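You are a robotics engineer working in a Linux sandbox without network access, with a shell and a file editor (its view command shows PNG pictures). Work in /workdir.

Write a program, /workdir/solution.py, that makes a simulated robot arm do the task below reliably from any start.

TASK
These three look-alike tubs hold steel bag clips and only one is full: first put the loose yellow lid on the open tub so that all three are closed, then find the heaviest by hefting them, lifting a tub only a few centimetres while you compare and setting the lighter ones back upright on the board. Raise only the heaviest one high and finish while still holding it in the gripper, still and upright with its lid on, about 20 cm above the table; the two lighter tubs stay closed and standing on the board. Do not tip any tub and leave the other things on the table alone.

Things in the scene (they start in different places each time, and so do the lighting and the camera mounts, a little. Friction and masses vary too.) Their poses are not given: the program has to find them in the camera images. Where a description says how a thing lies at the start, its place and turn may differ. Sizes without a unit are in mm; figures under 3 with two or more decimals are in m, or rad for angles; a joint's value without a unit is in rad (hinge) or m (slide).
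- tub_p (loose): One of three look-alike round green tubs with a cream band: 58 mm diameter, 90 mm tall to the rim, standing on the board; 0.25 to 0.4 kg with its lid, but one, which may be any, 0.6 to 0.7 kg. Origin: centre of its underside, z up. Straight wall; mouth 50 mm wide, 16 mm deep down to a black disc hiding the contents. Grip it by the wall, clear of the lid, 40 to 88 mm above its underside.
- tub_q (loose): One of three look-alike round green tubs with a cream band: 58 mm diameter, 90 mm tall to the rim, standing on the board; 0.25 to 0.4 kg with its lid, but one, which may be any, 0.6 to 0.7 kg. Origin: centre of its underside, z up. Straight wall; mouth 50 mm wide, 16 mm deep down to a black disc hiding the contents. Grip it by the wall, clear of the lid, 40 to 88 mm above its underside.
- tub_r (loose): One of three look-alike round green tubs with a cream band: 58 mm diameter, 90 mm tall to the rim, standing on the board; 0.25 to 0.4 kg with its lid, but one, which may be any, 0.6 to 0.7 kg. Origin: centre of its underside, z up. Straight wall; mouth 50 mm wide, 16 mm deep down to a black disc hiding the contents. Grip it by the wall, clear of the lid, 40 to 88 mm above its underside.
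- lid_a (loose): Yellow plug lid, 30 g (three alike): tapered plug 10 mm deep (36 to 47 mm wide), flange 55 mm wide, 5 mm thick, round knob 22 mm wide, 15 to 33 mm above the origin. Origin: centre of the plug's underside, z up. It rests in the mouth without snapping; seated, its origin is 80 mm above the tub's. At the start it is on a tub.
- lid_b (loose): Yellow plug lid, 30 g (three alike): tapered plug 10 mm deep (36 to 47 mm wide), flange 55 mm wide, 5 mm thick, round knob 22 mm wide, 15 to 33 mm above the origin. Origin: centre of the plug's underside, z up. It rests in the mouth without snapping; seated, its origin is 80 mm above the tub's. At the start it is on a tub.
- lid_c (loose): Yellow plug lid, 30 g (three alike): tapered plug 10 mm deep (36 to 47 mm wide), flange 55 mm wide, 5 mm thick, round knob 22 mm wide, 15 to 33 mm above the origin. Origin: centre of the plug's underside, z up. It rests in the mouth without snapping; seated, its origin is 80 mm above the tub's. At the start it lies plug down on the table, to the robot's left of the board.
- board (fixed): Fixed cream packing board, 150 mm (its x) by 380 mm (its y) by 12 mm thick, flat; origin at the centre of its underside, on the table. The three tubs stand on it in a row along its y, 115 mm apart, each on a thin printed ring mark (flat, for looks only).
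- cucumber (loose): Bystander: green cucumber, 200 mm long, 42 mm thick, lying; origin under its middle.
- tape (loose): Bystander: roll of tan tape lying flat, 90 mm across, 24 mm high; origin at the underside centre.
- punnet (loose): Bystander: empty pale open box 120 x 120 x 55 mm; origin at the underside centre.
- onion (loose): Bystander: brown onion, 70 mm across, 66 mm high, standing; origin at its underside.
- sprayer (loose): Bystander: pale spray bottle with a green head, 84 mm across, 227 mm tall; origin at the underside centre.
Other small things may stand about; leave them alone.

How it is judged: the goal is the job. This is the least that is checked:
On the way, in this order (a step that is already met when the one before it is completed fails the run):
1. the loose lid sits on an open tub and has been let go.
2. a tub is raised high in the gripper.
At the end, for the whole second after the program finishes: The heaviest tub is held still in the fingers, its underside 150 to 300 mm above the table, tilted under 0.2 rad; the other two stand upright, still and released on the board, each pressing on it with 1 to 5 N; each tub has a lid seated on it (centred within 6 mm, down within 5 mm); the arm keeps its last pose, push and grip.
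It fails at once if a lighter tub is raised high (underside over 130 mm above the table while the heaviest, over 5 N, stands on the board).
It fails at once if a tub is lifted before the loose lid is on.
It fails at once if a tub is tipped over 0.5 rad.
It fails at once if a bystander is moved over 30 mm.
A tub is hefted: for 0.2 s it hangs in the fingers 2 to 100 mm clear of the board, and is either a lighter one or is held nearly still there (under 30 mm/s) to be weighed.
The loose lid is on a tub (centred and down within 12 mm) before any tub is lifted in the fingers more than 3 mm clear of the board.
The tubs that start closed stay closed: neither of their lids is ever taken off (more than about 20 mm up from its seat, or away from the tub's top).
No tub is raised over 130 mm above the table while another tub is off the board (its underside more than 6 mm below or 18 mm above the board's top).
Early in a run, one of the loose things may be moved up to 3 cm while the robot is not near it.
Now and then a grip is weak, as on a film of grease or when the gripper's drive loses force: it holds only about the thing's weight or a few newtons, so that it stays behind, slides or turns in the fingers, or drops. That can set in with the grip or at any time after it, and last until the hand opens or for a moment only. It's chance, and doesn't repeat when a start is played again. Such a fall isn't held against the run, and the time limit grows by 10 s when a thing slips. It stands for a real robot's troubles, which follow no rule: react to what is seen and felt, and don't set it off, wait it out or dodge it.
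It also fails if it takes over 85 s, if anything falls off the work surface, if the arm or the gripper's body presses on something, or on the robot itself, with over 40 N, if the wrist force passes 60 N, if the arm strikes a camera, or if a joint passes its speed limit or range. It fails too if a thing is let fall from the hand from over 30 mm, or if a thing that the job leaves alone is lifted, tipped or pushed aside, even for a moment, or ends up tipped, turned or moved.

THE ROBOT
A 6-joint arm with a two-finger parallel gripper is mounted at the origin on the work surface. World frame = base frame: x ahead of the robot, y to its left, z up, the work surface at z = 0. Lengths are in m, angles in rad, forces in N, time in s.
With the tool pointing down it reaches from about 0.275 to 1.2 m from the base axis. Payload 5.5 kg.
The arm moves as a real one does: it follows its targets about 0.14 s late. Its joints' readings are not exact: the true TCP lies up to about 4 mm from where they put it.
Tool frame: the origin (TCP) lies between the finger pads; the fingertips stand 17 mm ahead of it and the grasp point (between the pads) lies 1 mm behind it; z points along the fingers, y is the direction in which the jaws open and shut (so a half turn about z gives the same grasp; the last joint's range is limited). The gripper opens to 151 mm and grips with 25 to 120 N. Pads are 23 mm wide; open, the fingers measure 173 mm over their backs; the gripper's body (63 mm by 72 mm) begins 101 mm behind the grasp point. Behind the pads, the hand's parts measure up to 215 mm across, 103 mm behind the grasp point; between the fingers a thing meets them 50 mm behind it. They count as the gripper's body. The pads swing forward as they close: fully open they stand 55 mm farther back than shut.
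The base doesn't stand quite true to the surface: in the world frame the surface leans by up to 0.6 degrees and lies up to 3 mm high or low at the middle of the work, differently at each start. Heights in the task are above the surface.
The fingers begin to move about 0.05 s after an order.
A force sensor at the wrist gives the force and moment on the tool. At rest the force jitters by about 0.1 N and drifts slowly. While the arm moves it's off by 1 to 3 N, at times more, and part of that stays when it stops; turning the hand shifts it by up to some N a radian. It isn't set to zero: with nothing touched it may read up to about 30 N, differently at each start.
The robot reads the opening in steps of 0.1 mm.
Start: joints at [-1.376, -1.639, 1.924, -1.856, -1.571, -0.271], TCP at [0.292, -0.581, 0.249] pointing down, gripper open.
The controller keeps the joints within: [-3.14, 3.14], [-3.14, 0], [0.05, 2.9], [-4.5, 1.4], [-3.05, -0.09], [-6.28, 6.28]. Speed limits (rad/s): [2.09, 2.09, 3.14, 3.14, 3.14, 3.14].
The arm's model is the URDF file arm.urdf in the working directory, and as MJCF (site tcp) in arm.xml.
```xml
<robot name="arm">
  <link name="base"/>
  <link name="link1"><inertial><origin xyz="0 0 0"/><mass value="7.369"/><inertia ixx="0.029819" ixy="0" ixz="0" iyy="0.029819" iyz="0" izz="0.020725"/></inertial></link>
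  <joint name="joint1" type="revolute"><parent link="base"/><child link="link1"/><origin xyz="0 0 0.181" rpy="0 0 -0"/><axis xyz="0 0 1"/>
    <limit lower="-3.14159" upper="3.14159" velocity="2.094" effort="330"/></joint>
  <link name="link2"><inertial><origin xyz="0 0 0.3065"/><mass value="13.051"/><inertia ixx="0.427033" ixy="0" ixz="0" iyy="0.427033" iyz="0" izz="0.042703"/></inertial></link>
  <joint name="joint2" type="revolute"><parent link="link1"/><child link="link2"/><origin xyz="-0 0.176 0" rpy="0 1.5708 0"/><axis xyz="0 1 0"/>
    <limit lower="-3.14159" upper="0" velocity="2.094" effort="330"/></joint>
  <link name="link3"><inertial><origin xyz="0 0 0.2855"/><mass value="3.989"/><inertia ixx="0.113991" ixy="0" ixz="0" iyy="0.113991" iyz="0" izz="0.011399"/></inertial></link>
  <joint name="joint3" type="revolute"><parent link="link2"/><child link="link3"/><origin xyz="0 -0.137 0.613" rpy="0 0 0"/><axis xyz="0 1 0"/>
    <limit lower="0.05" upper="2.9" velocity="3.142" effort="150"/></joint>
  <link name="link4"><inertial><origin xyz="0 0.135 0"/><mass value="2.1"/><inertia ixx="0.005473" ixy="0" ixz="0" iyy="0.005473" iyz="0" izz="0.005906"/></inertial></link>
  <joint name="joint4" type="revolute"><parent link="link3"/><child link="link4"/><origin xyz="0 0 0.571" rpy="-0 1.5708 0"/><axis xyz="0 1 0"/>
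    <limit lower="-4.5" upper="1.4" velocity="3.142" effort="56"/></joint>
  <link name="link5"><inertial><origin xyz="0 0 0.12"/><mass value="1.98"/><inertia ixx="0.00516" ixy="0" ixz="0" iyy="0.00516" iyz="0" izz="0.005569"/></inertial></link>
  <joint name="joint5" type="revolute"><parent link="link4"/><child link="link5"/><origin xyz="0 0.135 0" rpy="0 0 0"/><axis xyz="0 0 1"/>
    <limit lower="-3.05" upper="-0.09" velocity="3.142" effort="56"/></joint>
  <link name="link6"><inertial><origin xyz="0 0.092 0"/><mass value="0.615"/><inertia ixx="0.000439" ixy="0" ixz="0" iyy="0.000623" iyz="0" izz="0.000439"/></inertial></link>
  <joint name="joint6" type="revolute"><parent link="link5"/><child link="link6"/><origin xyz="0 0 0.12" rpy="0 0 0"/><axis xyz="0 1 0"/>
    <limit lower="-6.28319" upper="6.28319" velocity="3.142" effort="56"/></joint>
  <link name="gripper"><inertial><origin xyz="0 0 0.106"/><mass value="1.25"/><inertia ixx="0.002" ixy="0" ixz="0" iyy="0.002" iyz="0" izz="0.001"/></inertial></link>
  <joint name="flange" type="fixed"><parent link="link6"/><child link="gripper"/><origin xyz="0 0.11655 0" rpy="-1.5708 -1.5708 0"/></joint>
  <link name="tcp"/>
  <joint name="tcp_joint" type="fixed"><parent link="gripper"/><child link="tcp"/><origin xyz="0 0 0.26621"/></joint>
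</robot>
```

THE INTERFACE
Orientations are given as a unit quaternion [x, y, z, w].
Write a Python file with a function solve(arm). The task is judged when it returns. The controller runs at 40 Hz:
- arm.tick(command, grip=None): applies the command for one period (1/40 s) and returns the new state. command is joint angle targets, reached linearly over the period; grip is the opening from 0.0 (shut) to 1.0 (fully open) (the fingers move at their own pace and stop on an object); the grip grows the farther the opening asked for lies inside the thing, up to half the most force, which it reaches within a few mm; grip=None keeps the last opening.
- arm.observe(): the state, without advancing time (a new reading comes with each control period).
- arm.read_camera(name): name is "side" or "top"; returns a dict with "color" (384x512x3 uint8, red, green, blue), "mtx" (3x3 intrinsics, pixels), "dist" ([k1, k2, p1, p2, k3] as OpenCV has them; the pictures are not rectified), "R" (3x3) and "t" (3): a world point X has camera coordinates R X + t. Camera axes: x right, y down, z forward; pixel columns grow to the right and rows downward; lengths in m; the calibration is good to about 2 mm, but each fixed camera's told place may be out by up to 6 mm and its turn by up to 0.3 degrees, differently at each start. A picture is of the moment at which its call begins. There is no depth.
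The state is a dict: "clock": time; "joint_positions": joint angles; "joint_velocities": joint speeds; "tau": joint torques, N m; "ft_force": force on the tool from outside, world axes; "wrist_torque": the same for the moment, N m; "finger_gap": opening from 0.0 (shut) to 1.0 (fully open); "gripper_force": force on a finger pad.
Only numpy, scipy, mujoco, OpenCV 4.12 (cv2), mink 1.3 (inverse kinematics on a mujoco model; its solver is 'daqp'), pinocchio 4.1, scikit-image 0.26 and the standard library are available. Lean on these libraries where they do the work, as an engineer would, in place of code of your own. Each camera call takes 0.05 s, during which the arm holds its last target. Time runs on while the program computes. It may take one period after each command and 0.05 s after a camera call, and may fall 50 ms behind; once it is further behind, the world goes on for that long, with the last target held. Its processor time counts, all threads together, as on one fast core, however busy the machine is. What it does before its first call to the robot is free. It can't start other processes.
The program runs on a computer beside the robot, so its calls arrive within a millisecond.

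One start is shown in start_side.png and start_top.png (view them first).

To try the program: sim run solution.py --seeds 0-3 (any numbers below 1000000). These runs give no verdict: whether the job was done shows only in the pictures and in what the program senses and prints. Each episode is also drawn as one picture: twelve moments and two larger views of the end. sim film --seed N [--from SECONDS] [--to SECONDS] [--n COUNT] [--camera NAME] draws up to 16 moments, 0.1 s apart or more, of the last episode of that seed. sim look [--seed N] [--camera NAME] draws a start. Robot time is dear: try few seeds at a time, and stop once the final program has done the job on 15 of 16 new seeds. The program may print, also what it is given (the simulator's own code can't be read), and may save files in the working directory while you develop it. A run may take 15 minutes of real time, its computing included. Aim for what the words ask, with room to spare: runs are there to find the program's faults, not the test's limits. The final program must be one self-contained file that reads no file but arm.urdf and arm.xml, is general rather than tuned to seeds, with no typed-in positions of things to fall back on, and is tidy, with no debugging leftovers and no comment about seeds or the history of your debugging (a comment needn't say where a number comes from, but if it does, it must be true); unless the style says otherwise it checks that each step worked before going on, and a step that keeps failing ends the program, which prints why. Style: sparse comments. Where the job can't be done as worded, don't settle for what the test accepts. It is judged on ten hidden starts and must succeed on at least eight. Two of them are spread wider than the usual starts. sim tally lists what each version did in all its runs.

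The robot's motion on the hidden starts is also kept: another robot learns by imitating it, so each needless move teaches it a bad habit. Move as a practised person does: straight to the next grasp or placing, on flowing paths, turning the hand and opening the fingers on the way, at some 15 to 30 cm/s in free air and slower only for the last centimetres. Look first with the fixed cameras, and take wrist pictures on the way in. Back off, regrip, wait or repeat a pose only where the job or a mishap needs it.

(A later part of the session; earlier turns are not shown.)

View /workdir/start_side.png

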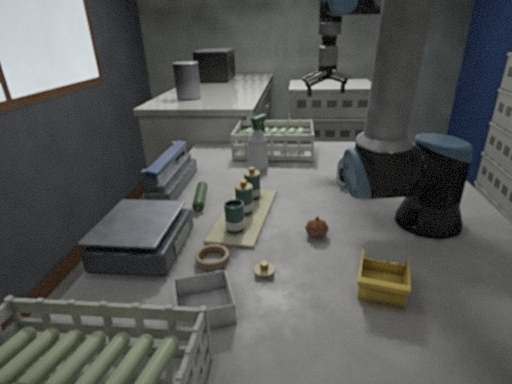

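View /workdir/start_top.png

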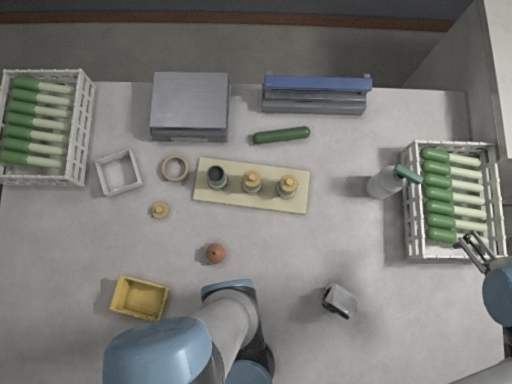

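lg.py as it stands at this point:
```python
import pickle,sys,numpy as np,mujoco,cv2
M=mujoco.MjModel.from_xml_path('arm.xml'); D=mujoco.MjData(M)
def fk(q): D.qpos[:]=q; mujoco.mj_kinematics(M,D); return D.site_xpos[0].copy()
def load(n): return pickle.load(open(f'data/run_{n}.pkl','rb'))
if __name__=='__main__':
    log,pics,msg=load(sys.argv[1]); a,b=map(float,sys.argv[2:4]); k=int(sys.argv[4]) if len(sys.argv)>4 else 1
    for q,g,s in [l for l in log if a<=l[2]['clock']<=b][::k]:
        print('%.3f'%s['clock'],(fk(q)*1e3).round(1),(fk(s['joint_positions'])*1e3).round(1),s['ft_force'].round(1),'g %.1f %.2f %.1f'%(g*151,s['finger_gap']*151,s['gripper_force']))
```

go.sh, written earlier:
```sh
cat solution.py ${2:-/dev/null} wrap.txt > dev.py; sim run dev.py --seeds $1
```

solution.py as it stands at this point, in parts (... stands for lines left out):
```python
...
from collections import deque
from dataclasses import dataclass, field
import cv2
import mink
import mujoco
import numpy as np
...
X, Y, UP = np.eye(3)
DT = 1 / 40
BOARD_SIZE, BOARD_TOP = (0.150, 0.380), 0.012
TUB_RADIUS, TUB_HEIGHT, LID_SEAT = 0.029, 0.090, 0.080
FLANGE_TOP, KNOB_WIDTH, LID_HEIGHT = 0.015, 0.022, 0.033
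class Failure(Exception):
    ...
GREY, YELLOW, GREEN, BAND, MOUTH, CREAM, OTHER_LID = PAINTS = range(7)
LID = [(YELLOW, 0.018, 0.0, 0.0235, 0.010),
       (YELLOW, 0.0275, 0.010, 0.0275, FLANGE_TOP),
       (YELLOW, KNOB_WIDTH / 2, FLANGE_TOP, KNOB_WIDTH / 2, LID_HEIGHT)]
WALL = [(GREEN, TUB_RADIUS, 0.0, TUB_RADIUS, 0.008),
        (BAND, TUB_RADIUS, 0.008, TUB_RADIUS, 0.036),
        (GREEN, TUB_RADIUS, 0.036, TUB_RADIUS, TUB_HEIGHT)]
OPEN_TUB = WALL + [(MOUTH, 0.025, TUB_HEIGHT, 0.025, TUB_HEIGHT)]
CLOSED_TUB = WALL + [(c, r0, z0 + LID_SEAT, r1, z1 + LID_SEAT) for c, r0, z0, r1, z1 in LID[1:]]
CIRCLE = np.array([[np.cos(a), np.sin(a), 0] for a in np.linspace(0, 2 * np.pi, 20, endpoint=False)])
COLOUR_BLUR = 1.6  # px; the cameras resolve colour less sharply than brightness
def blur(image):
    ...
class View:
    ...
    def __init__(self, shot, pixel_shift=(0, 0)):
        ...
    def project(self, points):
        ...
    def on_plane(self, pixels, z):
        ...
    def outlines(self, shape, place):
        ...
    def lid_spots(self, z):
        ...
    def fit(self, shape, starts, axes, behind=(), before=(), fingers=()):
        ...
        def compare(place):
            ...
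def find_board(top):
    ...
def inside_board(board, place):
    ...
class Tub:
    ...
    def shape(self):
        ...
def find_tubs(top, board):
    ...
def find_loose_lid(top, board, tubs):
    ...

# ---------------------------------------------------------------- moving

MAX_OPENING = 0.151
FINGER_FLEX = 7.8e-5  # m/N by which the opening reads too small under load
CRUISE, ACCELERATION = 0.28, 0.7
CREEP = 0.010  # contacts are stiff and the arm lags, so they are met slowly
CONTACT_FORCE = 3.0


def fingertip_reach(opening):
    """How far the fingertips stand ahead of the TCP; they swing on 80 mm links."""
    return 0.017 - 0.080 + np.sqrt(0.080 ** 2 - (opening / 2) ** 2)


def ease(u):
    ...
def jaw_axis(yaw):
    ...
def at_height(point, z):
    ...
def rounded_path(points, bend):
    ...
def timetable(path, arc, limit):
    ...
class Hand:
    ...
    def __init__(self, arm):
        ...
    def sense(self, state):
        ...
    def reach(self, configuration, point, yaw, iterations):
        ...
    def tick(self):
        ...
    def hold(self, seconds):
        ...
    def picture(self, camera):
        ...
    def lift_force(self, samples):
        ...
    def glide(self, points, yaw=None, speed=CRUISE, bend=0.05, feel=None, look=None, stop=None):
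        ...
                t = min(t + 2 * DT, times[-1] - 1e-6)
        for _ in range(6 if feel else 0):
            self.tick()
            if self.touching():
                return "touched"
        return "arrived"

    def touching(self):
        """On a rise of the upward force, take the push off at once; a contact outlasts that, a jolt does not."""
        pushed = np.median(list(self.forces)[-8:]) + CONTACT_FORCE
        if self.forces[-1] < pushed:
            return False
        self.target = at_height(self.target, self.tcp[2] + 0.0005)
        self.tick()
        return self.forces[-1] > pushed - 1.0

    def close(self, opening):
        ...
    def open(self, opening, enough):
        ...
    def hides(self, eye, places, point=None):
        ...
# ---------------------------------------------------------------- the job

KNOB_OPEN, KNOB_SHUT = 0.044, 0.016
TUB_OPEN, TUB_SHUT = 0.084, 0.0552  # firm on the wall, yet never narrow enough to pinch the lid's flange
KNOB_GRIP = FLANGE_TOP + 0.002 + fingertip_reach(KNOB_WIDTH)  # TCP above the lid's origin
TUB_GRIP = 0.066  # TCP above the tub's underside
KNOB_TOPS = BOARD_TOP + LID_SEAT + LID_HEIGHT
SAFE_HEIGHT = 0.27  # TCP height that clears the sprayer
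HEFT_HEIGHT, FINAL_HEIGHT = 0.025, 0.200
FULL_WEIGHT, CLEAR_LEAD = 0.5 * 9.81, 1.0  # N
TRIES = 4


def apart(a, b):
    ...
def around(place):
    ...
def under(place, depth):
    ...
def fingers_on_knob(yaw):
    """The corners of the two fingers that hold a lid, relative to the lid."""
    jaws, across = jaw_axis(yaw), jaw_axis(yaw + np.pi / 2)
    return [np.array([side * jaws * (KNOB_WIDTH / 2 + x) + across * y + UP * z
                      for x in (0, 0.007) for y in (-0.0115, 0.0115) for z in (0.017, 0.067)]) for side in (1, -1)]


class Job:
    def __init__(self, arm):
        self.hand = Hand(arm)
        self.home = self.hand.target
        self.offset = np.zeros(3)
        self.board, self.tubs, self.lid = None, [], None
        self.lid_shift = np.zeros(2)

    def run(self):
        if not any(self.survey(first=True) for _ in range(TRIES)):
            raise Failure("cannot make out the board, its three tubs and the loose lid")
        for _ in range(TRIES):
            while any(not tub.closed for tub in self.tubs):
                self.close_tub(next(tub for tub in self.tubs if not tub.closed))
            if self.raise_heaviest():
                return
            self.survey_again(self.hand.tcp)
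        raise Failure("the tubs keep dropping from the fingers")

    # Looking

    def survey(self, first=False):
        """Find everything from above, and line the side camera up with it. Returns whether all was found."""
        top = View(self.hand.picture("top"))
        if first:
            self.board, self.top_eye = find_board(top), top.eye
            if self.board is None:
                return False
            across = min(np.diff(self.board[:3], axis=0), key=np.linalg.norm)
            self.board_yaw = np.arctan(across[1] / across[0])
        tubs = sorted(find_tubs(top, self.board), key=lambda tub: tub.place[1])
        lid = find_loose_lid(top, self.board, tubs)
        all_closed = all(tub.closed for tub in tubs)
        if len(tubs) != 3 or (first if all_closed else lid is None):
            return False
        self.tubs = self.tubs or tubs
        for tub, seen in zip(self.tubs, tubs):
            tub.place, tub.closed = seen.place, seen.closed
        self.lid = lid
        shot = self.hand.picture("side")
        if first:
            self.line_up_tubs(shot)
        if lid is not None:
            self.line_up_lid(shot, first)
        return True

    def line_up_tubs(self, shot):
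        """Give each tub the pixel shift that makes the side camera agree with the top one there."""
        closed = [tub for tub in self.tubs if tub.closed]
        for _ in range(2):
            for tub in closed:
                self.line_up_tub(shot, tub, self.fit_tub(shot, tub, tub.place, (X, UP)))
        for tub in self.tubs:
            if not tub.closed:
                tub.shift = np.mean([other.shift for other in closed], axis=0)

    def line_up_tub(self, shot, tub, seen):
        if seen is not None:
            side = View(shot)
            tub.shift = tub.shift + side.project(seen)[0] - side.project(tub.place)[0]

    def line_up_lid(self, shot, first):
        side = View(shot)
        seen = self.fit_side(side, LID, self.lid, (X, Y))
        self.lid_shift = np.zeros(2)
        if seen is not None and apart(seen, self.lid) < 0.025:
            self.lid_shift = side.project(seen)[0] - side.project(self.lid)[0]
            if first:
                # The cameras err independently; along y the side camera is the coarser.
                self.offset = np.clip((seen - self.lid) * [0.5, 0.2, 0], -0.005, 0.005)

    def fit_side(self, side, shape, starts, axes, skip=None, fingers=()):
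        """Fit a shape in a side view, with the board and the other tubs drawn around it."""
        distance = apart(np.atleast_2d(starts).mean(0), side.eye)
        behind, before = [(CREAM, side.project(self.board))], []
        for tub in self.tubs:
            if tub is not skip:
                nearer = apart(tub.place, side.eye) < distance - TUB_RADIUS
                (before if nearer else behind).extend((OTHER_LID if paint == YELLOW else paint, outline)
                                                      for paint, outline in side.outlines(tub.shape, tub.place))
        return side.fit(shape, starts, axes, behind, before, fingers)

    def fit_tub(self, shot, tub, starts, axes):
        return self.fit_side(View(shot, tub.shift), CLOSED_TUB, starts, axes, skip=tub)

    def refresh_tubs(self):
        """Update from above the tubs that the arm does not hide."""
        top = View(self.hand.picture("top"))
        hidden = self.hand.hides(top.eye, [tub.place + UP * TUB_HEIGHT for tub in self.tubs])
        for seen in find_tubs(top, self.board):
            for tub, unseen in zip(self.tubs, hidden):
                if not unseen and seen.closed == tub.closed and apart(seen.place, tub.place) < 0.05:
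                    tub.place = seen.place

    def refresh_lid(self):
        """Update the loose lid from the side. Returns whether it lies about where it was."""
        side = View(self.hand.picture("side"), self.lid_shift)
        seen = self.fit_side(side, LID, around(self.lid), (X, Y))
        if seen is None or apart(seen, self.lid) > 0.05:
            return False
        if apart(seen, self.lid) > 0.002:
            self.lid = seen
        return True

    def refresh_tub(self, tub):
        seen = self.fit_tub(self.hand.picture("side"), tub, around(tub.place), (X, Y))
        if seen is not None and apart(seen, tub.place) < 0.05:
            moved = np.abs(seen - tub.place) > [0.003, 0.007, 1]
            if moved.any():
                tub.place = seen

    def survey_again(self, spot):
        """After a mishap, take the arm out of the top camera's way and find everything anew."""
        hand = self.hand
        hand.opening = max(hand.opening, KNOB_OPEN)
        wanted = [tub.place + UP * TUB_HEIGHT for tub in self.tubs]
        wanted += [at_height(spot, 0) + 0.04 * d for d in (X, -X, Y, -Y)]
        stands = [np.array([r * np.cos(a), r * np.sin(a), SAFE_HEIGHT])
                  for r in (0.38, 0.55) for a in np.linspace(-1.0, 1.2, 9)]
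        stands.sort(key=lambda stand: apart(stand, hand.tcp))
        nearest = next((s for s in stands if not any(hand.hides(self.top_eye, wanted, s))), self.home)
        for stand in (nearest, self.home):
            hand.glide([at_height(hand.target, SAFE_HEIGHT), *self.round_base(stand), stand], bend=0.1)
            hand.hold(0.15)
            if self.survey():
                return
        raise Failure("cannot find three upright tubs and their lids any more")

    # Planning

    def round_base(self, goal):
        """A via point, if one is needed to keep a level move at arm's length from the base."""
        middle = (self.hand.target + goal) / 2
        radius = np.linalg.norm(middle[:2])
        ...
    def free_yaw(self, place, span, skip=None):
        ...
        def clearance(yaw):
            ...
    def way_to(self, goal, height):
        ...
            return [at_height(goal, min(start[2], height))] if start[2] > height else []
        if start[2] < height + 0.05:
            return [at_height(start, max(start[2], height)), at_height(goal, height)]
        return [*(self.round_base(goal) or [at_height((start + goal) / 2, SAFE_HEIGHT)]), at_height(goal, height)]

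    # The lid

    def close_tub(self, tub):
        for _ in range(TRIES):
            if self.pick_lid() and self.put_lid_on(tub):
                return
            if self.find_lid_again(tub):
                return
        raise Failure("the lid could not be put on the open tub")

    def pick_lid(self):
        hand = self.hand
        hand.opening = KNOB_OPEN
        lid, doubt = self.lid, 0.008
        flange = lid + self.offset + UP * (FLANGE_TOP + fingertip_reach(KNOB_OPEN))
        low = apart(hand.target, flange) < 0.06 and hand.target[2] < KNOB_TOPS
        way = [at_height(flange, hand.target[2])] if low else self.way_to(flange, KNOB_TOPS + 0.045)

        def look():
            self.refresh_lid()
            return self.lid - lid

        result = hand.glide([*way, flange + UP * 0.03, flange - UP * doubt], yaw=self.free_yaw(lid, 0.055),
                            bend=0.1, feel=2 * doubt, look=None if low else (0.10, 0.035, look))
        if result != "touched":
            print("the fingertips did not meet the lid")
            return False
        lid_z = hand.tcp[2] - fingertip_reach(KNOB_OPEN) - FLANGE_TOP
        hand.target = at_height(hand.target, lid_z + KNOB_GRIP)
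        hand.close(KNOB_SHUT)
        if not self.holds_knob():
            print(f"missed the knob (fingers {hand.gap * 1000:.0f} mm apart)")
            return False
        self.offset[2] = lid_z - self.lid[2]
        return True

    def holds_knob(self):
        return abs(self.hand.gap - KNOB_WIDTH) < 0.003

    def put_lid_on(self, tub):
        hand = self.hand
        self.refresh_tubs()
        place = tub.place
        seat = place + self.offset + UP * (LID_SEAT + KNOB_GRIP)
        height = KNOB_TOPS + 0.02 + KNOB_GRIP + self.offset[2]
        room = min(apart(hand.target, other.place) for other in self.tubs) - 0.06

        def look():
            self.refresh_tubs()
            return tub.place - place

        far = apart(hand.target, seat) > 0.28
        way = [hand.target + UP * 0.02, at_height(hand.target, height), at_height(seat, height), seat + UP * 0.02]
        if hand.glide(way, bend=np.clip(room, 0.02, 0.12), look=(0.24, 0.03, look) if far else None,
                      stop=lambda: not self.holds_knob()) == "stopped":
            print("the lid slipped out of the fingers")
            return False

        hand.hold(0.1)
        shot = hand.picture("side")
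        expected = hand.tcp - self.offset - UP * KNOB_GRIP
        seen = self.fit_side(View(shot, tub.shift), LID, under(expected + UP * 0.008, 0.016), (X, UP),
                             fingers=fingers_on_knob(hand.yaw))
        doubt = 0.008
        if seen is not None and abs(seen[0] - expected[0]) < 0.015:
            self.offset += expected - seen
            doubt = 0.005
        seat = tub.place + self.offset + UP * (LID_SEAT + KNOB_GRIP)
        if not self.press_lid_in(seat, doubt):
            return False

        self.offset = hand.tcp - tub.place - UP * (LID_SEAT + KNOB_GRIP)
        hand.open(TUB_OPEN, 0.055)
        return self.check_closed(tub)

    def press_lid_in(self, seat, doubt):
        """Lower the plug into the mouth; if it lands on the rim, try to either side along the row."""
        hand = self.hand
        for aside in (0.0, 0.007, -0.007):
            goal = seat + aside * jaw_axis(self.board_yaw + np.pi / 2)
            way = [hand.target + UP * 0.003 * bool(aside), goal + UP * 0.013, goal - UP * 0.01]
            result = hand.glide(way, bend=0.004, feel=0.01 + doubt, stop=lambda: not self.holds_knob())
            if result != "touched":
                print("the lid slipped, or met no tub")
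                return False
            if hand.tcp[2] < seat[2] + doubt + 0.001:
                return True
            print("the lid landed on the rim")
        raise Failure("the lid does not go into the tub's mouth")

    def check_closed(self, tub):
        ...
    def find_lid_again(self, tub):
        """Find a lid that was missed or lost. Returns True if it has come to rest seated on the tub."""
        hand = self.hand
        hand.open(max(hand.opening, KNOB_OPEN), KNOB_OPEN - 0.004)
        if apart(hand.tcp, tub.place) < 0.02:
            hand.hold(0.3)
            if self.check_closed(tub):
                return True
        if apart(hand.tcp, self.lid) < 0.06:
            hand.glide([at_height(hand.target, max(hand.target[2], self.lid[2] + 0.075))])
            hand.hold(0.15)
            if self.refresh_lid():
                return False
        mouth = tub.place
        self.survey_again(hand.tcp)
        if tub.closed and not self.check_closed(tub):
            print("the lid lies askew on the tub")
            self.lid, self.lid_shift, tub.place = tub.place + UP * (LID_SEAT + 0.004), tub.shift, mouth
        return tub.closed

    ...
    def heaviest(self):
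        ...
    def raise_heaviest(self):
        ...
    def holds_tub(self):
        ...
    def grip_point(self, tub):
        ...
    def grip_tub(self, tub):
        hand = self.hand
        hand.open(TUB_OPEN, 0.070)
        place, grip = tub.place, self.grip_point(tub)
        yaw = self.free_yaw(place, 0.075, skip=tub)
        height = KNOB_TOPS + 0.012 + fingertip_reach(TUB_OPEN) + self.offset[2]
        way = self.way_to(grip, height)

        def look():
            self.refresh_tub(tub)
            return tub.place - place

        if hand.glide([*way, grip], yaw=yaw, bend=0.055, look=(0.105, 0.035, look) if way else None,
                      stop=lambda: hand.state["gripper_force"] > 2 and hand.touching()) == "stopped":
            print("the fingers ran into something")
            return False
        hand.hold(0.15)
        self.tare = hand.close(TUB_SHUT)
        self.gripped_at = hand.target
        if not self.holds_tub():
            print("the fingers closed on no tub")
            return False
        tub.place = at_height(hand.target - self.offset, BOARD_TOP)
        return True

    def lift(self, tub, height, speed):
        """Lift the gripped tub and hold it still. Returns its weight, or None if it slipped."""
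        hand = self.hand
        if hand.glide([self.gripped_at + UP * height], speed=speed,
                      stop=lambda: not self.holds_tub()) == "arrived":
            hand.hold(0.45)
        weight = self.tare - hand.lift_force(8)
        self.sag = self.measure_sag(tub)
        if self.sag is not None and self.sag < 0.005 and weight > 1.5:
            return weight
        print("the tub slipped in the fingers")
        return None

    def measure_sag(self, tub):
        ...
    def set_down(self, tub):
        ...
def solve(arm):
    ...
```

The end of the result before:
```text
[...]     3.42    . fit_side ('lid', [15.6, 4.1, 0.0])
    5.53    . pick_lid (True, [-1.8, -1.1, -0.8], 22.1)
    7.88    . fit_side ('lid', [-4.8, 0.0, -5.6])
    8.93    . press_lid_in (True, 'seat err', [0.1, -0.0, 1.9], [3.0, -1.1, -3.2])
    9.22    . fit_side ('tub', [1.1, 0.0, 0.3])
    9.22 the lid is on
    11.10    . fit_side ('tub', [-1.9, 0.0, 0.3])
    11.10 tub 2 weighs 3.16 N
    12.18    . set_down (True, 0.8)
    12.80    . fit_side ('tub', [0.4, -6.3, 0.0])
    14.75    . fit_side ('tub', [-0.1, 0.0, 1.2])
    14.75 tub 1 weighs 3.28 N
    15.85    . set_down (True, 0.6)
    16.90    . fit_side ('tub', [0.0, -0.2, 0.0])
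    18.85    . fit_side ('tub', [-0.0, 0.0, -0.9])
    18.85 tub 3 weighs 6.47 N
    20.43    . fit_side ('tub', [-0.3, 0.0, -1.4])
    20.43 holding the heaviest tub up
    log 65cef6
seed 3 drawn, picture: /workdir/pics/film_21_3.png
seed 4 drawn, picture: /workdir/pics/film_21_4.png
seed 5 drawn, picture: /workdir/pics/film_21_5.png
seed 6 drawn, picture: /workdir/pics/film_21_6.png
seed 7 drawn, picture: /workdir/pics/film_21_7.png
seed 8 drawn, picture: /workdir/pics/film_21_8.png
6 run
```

```bash
cd /workdir; for s in 3 4 5 6 7 8; do sim film --seed $s --from 1.8 --to 4.8 --n 16 --camera side; done > films.txt; cat films.txt; python - <<'E'
import cv2,numpy as np
from lg import *
from solution import View
for f,n,lid in zip(open('films.txt').read().split()[1::2],'38796b d32ed1 acd191 d9b12f 3d7bf5 65cef6'.split(),[(467,313),(568,336),(540,313),(504,225),(621,321),(448,212)]):
    im=cv2.imread(f); log,pics,msg=load(n); v=View(pics[1][2]); L=np.array([*lid,15])/1e3
    W=im.shape[1]//4; H=W*3//4; u=(v.project(L)[0]*W/512).astype(int); out=[]
    for i in range(16):
        t=1.8+.2*i; p=im[i//4*H:,i%4*W:][u[1]-9:u[1]+10,u[0]-14:u[0]+15].astype(float); w=np.clip((p[...,1]-p[...,0])/p[...,1]-.27,0,1)
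        yy,xx=np.indices(w.shape); l=min(log,key=lambda l:abs(l[2]['clock']-t))
        out.append('%.1f:%.0f(%.1f,%.1f)'%(t,100*np.linalg.norm(fk(l[2]['joint_positions'])-L),(w*xx).sum()/w.sum()-14,(w*yy).sum()/w.sum()-9))
    print(n,*out)
E
```

```text
picture: /workdir/pics/part_2_3.png
picture: /workdir/pics/part_3_4.png
picture: /workdir/pics/part_4_5.png
picture: /workdir/pics/part_5_6.png
picture: /workdir/pics/part_6_7.png
picture: /workdir/pics/part_7_8.png
38796b 1.8:58(-5.9,-3.3) 2.0:53(-5.9,-3.3) 2.2:48(-5.9,-3.3) 2.4:43(-5.8,-3.3) 2.6:38(-5.9,-3.3) 2.8:33(-5.8,-3.3) 3.0:28(-5.8,-3.3) 3.2:23(-5.8,-3.3) 3.4:20(-5.8,-3.3) 3.6:16(-5.8,-3.3) 3.8:13(-5.8,-3.3) 4.0:9(-5.8,-3.3) 4.2:5(-5.8,-3.2) 4.4:4(-5.7,-3.3) 4.6:3(-5.6,-3.3) 4.8:3(-5.5,-3.4)
d32ed1 1.8:63(-1.3,-1.6) 2.0:58(-1.4,-1.5) 2.2:52(-1.5,-1.5) 2.4:47(-1.4,-1.5) 2.6:42(-5.2,-3.1) 2.8:37(-5.1,-3.1) 3.0:32(-5.2,-3.1) 3.2:27(-5.3,-3.1) 3.4:23(-5.3,-3.1) 3.6:19(-5.2,-3.1) 3.8:15(-5.3,-3.1) 4.0:11(-5.5,-3.1) 4.2:8(-5.4,-3.1) 4.4:5(-5.3,-2.9) 4.6:4(-5.2,-2.8) 4.8:3(-4.8,-2.9)
acd191 1.8:60(-1.1,-2.4) 2.0:55(-1.1,-2.4) 2.2:50(-1.1,-2.3) 2.4:45(-1.1,-2.3) 2.6:39(-1.1,-2.3) 2.8:34(-1.1,-2.3) 3.0:29(-1.1,-2.4) 3.2:25(-1.1,-2.3) 3.4:21(-1.0,-2.4) 3.6:17(-1.0,-2.4) 3.8:13(4.5,-0.2) 4.0:10(4.5,-0.2) 4.2:6(4.5,-0.2) 4.4:5(4.6,-0.3) 4.6:4(4.6,-0.3) 4.8:4(4.7,-0.4)
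d9b12f 1.8:51(-1.2,-2.5) 2.0:46(-1.3,-2.7) 2.2:41(-1.6,-2.7) 2.4:36(-1.6,-2.6) 2.6:31(-1.5,-2.6) 2.8:26(-6.4,-3.4) 3.0:22(-6.4,-3.3) 3.2:18(-6.3,-3.4) 3.4:15(-6.4,-3.5) 3.6:11(-6.4,-3.5) 3.8:7(-6.5,-3.5) 4.0:5(-6.4,-3.6) 4.2:4(-6.3,-3.5) 4.4:3(-6.4,-3.5) 4.6:3(-6.5,-3.6) 4.8:3(-6.7,-3.6)
3d7bf5 1.8:63(-2.1,-3.0) 2.0:58(-2.0,-3.1) 2.2:53(-2.0,-3.0) 2.4:47(-2.1,-3.0) 2.6:42(-2.1,-3.0) 2.8:37(1.9,-3.7) 3.0:32(1.9,-3.7) 3.2:27(1.9,-3.7) 3.4:23(1.8,-3.7) 3.6:19(1.9,-3.7) 3.8:15(1.8,-3.7) 4.0:12(1.8,-3.7) 4.2:8(1.9,-3.6) 4.4:5(2.0,-3.5) 4.6:3(2.1,-3.5) 4.8:3(1.7,-3.6)
65cef6 1.8:49(-4.8,-3.5) 2.0:44(-5.0,-3.5) 2.2:39(-5.0,-3.5) 2.4:34(-5.0,-3.5) 2.6:29(-4.9,-3.4) 2.8:24(-4.9,-3.5) 3.0:20(-5.0,-3.4) 3.2:17(-4.9,-3.5) 3.4:13(-5.0,-3.5) 3.6:9(-4.9,-3.5) 3.8:5(-4.8,-2.9) 4.0:4(-4.8,-2.7) 4.2:3(-4.8,-2.7) 4.4:3(-4.7,-2.6) 4.6:2(-5.0,-3.0) 4.8:2(-5.0,-3.1)
```

```bash
cd /workdir; python - <<'E'
s=open('solution.py').read()
def rep(a,b):
    global s
    assert s.count(a)==1,(a,s.count(a)); s=s.replace(a,b)
a=s.index("    def glide"); b=s.index("    def touching")
s=s[:a]+'''    def glide(self, points, yaw=None, speed=CRUISE, bend=0.05, feel=None, look=None, look_at=(), stop=None):
        """Follow a rounded path through the points. Returns "arrived", "touched" or "stopped".

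        feel: creep over this last stretch, and halt on meeting something from above.
        look: called when the distances look_at are left; returns how far the goal has moved since the start.
        stop: halts the move by returning True.
        """
        if all(np.linalg.norm(point - self.target) <= 1e-4 for point in points):
            return "arrived"
        path, arc = rounded_path([self.target, *points], bend)
        left = arc[-1] - arc
        limit = np.full(len(arc), speed)
        if feel is not None:
            limit = np.minimum(limit, CREEP + np.maximum(left - feel, 0) / 0.22)
        times = timetable(path, arc, limit)
        first_yaw, turn = self.yaw, 0.0 if yaw is None else yaw - self.yaw
        step = DT / max(1.0, 1.5 * abs(turn) / times[-1])
        look_at = [d for d in look_at if d < arc[-1]]
        shifts, t = [], 0.0
        while t < times[-1]:
            t += step
            looking = bool(look_at) and np.interp(t, times, left) <= look_at[0]
            # The target is held during a picture, so it leads before it and catches up after it.
            s = np.interp(t + step * looking, times, arc)
            self.target = np.array([np.interp(s, arc, c) for c in path.T])
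            for since, shift in shifts:
                self.target += shift * ease((s - since) / max(arc[-1] - STRAIGHT_IN - since, 0.005))
            self.yaw = first_yaw + turn * ease(s / (0.8 * arc[-1]))
            self.tick()
            if feel is not None and arc[-1] - s < feel + 0.025 and self.touching():
                return "touched"
            if looking:
                look_at.pop(0)
                shifts.append((s, look() - sum(shift for _, shift in shifts)))
                t = min(t + 2 * step, times[-1] - 1e-6)
            if stop and stop():
                return "stopped"
        for _ in range(6 if feel else 0):
            self.tick()
            if self.touching():
                return "touched"
        return "arrived"

'''+s[b:]
rep("CONTACT_FORCE = 3.0\n","CONTACT_FORCE = 3.0\nSTRAIGHT_IN = 0.033  # a moved goal is caught up with before this last stretch\n")
a=s.index("    def survey_again"); b=s.index("    # Planning")
s=s[:a]+'''    def clear_stand(self, spot):
        """The nearest place for the hand from which the top camera sees the tubs and a spot on the table."""
        wanted = [tub.place + UP * TUB_HEIGHT for tub in self.tubs]
        wanted += [at_height(spot, 0) + 0.04 * d for d in (X, -X, Y, -Y)]
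        stands = [np.array([r * np.cos(a), r * np.sin(a), SAFE_HEIGHT])
                  for r in (0.38, 0.55) for a in np.linspace(-1.0, 1.2, 9)]
        stands.sort(key=lambda stand: apart(stand, self.hand.tcp))
        return next((s for s in stands if not any(self.hand.hides(self.top_eye, wanted, s))), self.home)

    def stand_at(self, stand):
        self.hand.glide([at_height(self.hand.target, SAFE_HEIGHT), *self.round_base(stand), stand], bend=0.1)
        self.hand.hold(0.15)

    def survey_again(self, spot):
        """After a mishap at a spot, take the arm out of the top camera's way and find everything anew."""
        self.hand.opening = max(self.hand.opening, KNOB_OPEN)
        for stand in (self.clear_stand(spot), self.home):
            self.stand_at(stand)
            if self.survey():
                return
        raise Failure("cannot find three upright tubs and their lids any more")

'''+s[b:]
a=s.index("    def close_tub"); b=s.index("        if result != \"touched\":\n            print(\"the fingertips")
s=s[:a]+'''    def close_tub(self, tub):
        for _ in range(TRIES):
            if (self.holds_knob() or self.pick_lid()) and self.put_lid_on(tub):
                return
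            if self.holds_knob():
                self.stand_at(self.clear_stand(tub.place))
            elif self.find_lid_again(tub):
                return
        raise Failure("the lid could not be put on the open tub")

    def pick_lid(self):
        """Feel for the flange with the fingertips, which gives the height, and close on the knob."""
        hand = self.hand
        hand.opening = KNOB_OPEN
        lid, seen = self.lid, True
        to_flange = self.offset + UP * (FLANGE_TOP + fingertip_reach(KNOB_OPEN))

        def descent():
            return [self.lid + to_flange + UP * 0.03, self.lid + to_flange - UP * HEIGHT_DOUBT]

        def look():
            nonlocal seen
            seen = self.refresh_lid()
            return self.lid - lid

        near = apart(hand.target, lid) < 0.06 and hand.target[2] < KNOB_TOPS
        way = self.way_to(lid + to_flange, hand.target[2] if near else max(KNOB_TOPS + 0.045, lid[2] + 0.09))
        result = hand.glide([*way, *descent()], yaw=self.free_yaw(lid, 0.055), bend=0.1, feel=2 * HEIGHT_DOUBT,
                            look=look, look_at=() if near else (0.12, 0.06), stop=lambda: not seen)
        if result == "stopped":
            print("the side camera cannot see the lid; feeling for it from above the knob")
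            result = hand.glide(descent(), feel=2 * HEIGHT_DOUBT + LID_HEIGHT - FLANGE_TOP)
'''+s[b:]
rep("SAFE_HEIGHT = 0.27 ","HEIGHT_DOUBT = 0.008\nSAFE_HEIGHT = 0.27 ")
rep("        far = apart(hand.target, seat) > 0.28\n","")
rep("look=(0.24, 0.03, look) if far else None,","look=look, look_at=[0.24],")
rep("        doubt = 0.008\n","        doubt = HEIGHT_DOUBT\n")
rep("look=(0.105, 0.035, look) if way else None,","look=look, look_at=[0.105] if way else (),")
rep('''        raise Failure("the lid does not go into the tub's mouth")''',"        return False")
rep("if self.sag is not None and self.sag < 0.005 and weight > 1.5:","if self.sag is not None and self.sag < 0.005 and weight > 1.5 and hand.state[\"gripper_force\"] > 10:")
rep("""        if apart(hand.tcp, self.lid) < 0.06:
""","""        if apart(hand.tcp, self.lid) < 0.06 and hand.tcp[2] < self.lid[2] + 0.12:
""")
open('solution.py','w').write(s)
E
cat > brief.sh <<'E'
sh go.sh $1 $2 > out.txt; cat out.txt >> all.txt; grep -v -e "fit_side ('tub', \[" -e drawn -e printed: out.txt | sed 's/peaks.*: {/{/'
E
sh brief.sh 9-18
```

```text
seed 9: ran (22.8 s)
  {'wrist_N': 11.95, 'joint_speed': 0.3}
    0.05    . survey (True, [('o', [610.2, -276.1]), ('c', [596.1, -161.2]), ('c', [582.2, -47.0])], [555.8, 252.2, -0.0], 'off', [-3.0, 3.6, 0.0])
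    3.55    . fit_side ('lid', [17.9, 10.3, 0.0])
    3.85    . fit_side ('lid', [-0.0, -0.1, 0.0])
    6.00    . pick_lid (True, [-3.0, 3.6, -3.1], 22.1)
    9.07    . fit_side ('lid', [3.4, 0.0, -8.8])
    10.22    . press_lid_in (True, 'seat err', [0.4, -0.2, 0.7], [-6.5, 3.6, -2.2])
    10.53 the lid is on
    12.40 tub 1 weighs 6.12 N
    13.60    . set_down (True, 1.0)
    16.18 tub 2 weighs 3.47 N
    17.35    . set_down (True, 0.6)
    19.88 tub 1 weighs 6.03 N
    21.45 holding the heaviest tub up
    log 4c2b89
seed 10: ran (18.67 s)
  {'wrist_N': 10.69, 'joint_speed': 0.35}
    0.05    . survey (True, [('c', [556.6, -350.8]), ('c', [568.5, -236.3]), ('o', [581.1, -122.4])], [374.8, 346.1, -0.0], 'off', [-0.9, 0.6, 0.0])
    3.77    . fit_side ('lid', [6.4, -19.5, 0.0])
    4.08    . fit_side ('lid', [0.0, 0.2, 0.0])
    5.60    . pick_lid (True, [-0.9, 0.6, 3.2], 22.1)
    8.50    . fit_side ('lid', [-3.6, 0.0, -5.4])
    9.82    . press_lid_in (True, 'seat err', [0.1, -0.0, -0.9], [2.7, 0.6, 0.7])
    10.12 the lid is on
    12.05 tub 3 weighs 3.60 N
    13.18    . set_down (True, 0.5)
    15.75 tub 2 weighs 6.15 N
    17.32 holding the heaviest tub up
    log 8ee8db
seed 11: ran (23.47 s)
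  {'wrist_N': 14.29, 'joint_speed': 0.32}
    0.05    . survey (True, [('o', [483.1, -257.4]), ('c', [505.9, -144.2]), ('c', [529.1, -31.7])], [528.5, 335.9, -0.0], 'off', [5.0, 0.6, 0.0])
    3.83    . fit_side ('lid', [-7.1, 26.1, 0.0])
    4.10    . fit_side ('lid', [-0.1, 0.2, 0.0])
    6.45    . pick_lid (True, [5.0, 0.6, -4.9], 22.1)
    9.80    . fit_side ('lid', [-1.5, 0.0, -8.5])
    10.88    . press_lid_in (True, 'seat err', [0.4, -0.6, 1.7], [6.5, 0.6, -4.3])
    11.18 the lid is on
    13.10 tub 1 weighs 6.27 N
    14.28    . set_down (True, 0.7)
    16.85 tub 2 weighs 2.67 N
    17.98    . set_down (True, 0.9)
    20.55 tub 1 weighs 6.24 N
    22.12 holding the heaviest tub up
    log b93ef6
seed 12: ran (82.35 s)
  {'wrist_N': 11.49, 'joint_speed': 0.28}
    0.05    . survey (True, [('c', [460.6, -201.2]), ('c', [447.3, -87.3]), ('o', [433.5, 26.0])], [641.6, 259.2, -0.0], 'off', [0.8, 0.1, 0.0])
    3.67    . fit_side ('lid', [-13.0, 9.2, 0.0])
    3.98    . fit_side ('lid', [-0.0, 0.1, 0.0])
    5.88    . pick_lid (True, [0.8, 0.1, -0.5], 22.1)
    8.12    . fit_side ('lid', [-0.7, 0.0, -16.0])
    9.90    . press_lid_in (True, 'seat err', [0.5, -0.4, -6.9], [1.5, 0.1, 7.5])
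    10.20 the lid is on
    12.12 tub 3 weighs 5.90 N
    13.43    . set_down (True, 0.9)
    16.00 tub 2 weighs 3.27 N
    17.27    . set_down (True, 0.9)
    19.85 the tub slipped in the fingers
    23.23    . set_down (True, -3.0)
    24.68 tub 3 weighs 5.95 N
    26.25    . fit_side ('tub', None)
    26.25 the tub slipped in the fingers
    31.55    . set_down (True, 0.5)
    32.92 tub 3 weighs 6.19 N
    34.50    . fit_side ('tub', None)
    34.50 the tub slipped in the fingers
    39.80    . set_down (True, 0.5)
    41.17 tub 3 weighs 6.18 N
    42.75    . fit_side ('tub', None)
    42.75 the tub slipped in the fingers
    48.05    . set_down (True, 0.5)
    49.42 tub 3 weighs 6.09 N
    51.00    . fit_side ('tub', None)
    51.00 the tub slipped in the fingers
    56.30    . set_down (True, 0.5)
    57.67 tub 3 weighs 6.08 N
    59.25    . fit_side ('tub', None)
    59.25 the tub slipped in the fingers
    64.55    . set_down (True, 0.5)
    65.92 tub 3 weighs 6.09 N
    67.50    . fit_side ('tub', None)
    67.50 the tub slipped in the fingers
    72.80    . set_down (True, 0.5)
    74.17 tub 3 weighs 6.07 N
    75.75    . fit_side ('tub', None)
    75.75 the tub slipped in the fingers
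    81.05    . set_down (True, 0.5)
    81.05 Stopped: the tubs could not be hefted and compared
    log b73089
seed 13: ran (22.17 s)
  {'wrist_N': 12.54, 'joint_speed': 0.32}
    0.05    . survey (True, [('c', [566.4, -129.4]), ('o', [578.2, -14.7]), ('c', [590.9, 99.8])], [519.0, 274.8, -0.0], 'off', [-3.1, -0.9, 0.0])
    3.58    . fit_side ('lid', [-6.0, -26.9, 0.0])
    3.88    . fit_side ('lid', [0.0, -1.0, 0.0])
    5.72    . pick_lid (True, [-3.1, -0.9, 0.1], 22.1)
    7.85    . fit_side ('lid', [0.2, 0.0, -7.7])
    9.18    . press_lid_in (True, 'seat err', [0.6, -0.3, -0.9], [-3.3, -0.9, -0.2])
    9.47 the lid is on
    11.40 tub 2 weighs 3.13 N
    12.55    . set_down (True, 0.8)
    15.12 tub 1 weighs 2.91 N
    16.25    . set_down (True, 0.4)
    19.25 tub 3 weighs 6.22 N
    20.82 holding the heaviest tub up
    log 89d622
seed 14: ran (18.12 s)
  {'wrist_N': 11.31, 'joint_speed': 0.31}
    0.05    . survey (True, [('c', [541.5, -225.8]), ('c', [522.6, -111.3]), ('o', [504.1, 1.9])], [492.7, 188.0, -0.0], 'off', [2.5, -0.3, 0.0])
    3.27    . fit_side ('lid', [20.8, -4.3, 0.0])
    3.55    . fit_side ('lid', [0.1, 0.1, 0.0])
    5.55    . pick_lid (True, [2.5, -0.3, -1.4], 22.1)
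    7.35    . fit_side ('lid', [-1.1, 0.0, -16.2])
    9.15    . press_lid_in (True, 'seat err', [0.2, -0.1, -7.3], [3.6, -0.3, 6.8])
    9.45 the lid is on
    11.38 tub 3 weighs 3.58 N
    12.62    . set_down (True, 0.9)
    15.20 tub 2 weighs 5.95 N
    16.77 holding the heaviest tub up
    log fa84d0
seed 15: ran (19.82 s)
  {'wrist_N': 11.7, 'joint_speed': 0.34}
    0.05    . survey (True, [('o', [513.6, -277.0]), ('c', [523.9, -162.6]), ('c', [533.8, -49.5])], [479.5, 359.6, -0.0], 'off', [-1.4, 0.8, 0.0])
    3.85    . fit_side ('lid', [19.1, 16.6, 0.0])
    4.15    . fit_side ('lid', [0.1, 0.0, 0.0])
    6.08    . pick_lid (True, [-1.4, 0.8, -0.7], 22.1)
    9.55    . fit_side ('lid', [-2.4, 0.0, -5.1])
    10.90    . press_lid_in (True, 'seat err', [0.3, -0.4, -0.9], [0.9, 0.8, -3.6])
    11.20 the lid is on
    13.15 tub 1 weighs 3.47 N
    14.32    . set_down (True, 0.7)
    16.90 tub 2 weighs 5.93 N
    18.48 holding the heaviest tub up
    log b537cd
seed 16: ran (21.07 s)
  {'wrist_N': 10.76, 'joint_speed': 0.27}
    0.05    . survey (True, [('c', [591.2, -314.7]), ('c', [598.6, -198.7]), ('o', [606.5, -83.9])], [604.2, 161.8, -0.0], 'off', [4.1, -0.7, 0.0])
    3.30    . fit_side ('lid', [-6.4, -19.2, 0.0])
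    3.60    . fit_side ('lid', [-0.0, -0.0, 0.0])
    5.35    . pick_lid (True, [4.1, -0.7, 0.9], 22.1)
    7.30    . fit_side ('lid', [0.1, 0.0, -8.0])
    8.43    . press_lid_in (True, 'seat err', [0.3, -0.4, 0.9], [4.1, -0.7, 0.9])
    8.72 the lid is on
    10.65 tub 3 weighs 6.40 N
    11.78    . set_down (True, 0.7)
    14.35 tub 2 weighs 2.67 N
    15.57    . set_down (True, 0.6)
    18.15 tub 3 weighs 6.43 N
    19.73 holding the heaviest tub up
    log 8a6807
seed 17: ran (27.85 s)
  {'wrist_N': 12.38, 'joint_speed': 0.35}
    0.05    . survey (True, [('o', [509.1, -283.9]), ('c', [515.5, -169.2]), ('c', [522.2, -54.4])], [440.4, 242.3, -0.0], 'off', [2.9, -2.9, 0.0])
    3.40    . fit_side ('lid', [0.6, -17.2, 0.0])
    3.67    . fit_side ('lid', [0.0, 0.0, 0.0])
    5.33    . pick_lid (True, [2.9, -2.9, 2.2], 22.1)
    6.00 the lid slipped out of the fingers
    7.83    . fit_side ('lid', [5.9, -14.6, 0.0])
    7.83    . survey (True, [('o', [508.5, -283.4]), ('c', [515.5, -169.1]), ('c', [522.3, -54.3])], [433.1, 251.3, -0.0], 'off', [2.9, -2.9, 2.2])
    8.82    . fit_side ('lid', [0.1, -0.2, 0.0])
    9.05    . fit_side ('lid', [0.1, -0.7, 0.0])
    10.90    . pick_lid (True, [2.9, -2.9, 2.3], 22.1)
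    13.97    . fit_side ('lid', [-4.3, 0.0, -4.1])
    15.35    . press_lid_in (True, 'seat err', [0.4, -0.7, -0.6], [7.3, -2.9, -1.6])
    15.65 the lid is on
    17.52 tub 1 weighs 3.09 N
    18.68    . set_down (True, 0.8)
    21.25 tub 2 weighs 3.30 N
    22.35    . set_down (True, 0.6)
    24.93 tub 3 weighs 5.92 N
    26.50 holding the heaviest tub up
    log 638c73
seed 18: ran (21.77 s)
  {'wrist_N': 13.0, 'joint_speed': 0.31}
    0.05    . survey (True, [('c', [525.7, -224.5]), ('c', [547.4, -111.3]), ('o', [569.0, 1.3])], [551.5, 341.1, -0.0], 'off', [-0.6, 1.1, 0.0])
    3.85    . fit_side ('lid', [2.8, 28.7, 0.0])
    4.15    . fit_side ('lid', [-0.1, 0.1, 0.0])
    5.83    . pick_lid (True, [-0.6, 1.1, 1.8], 22.1)
    8.30    . fit_side ('lid', [-2.1, 0.0, -8.9])
    9.28    . press_lid_in (True, 'seat err', [0.4, -0.3, 2.4], [1.5, 1.1, 2.7])
    9.57 the lid is on
    11.45 tub 3 weighs 6.39 N
    12.55    . set_down (True, 0.9)
    15.07 tub 2 weighs 3.31 N
    16.32    . set_down (True, 0.9)
    18.85 tub 3 weighs 6.49 N
    20.43 holding the heaviest tub up
    log 09d356
10 run
```

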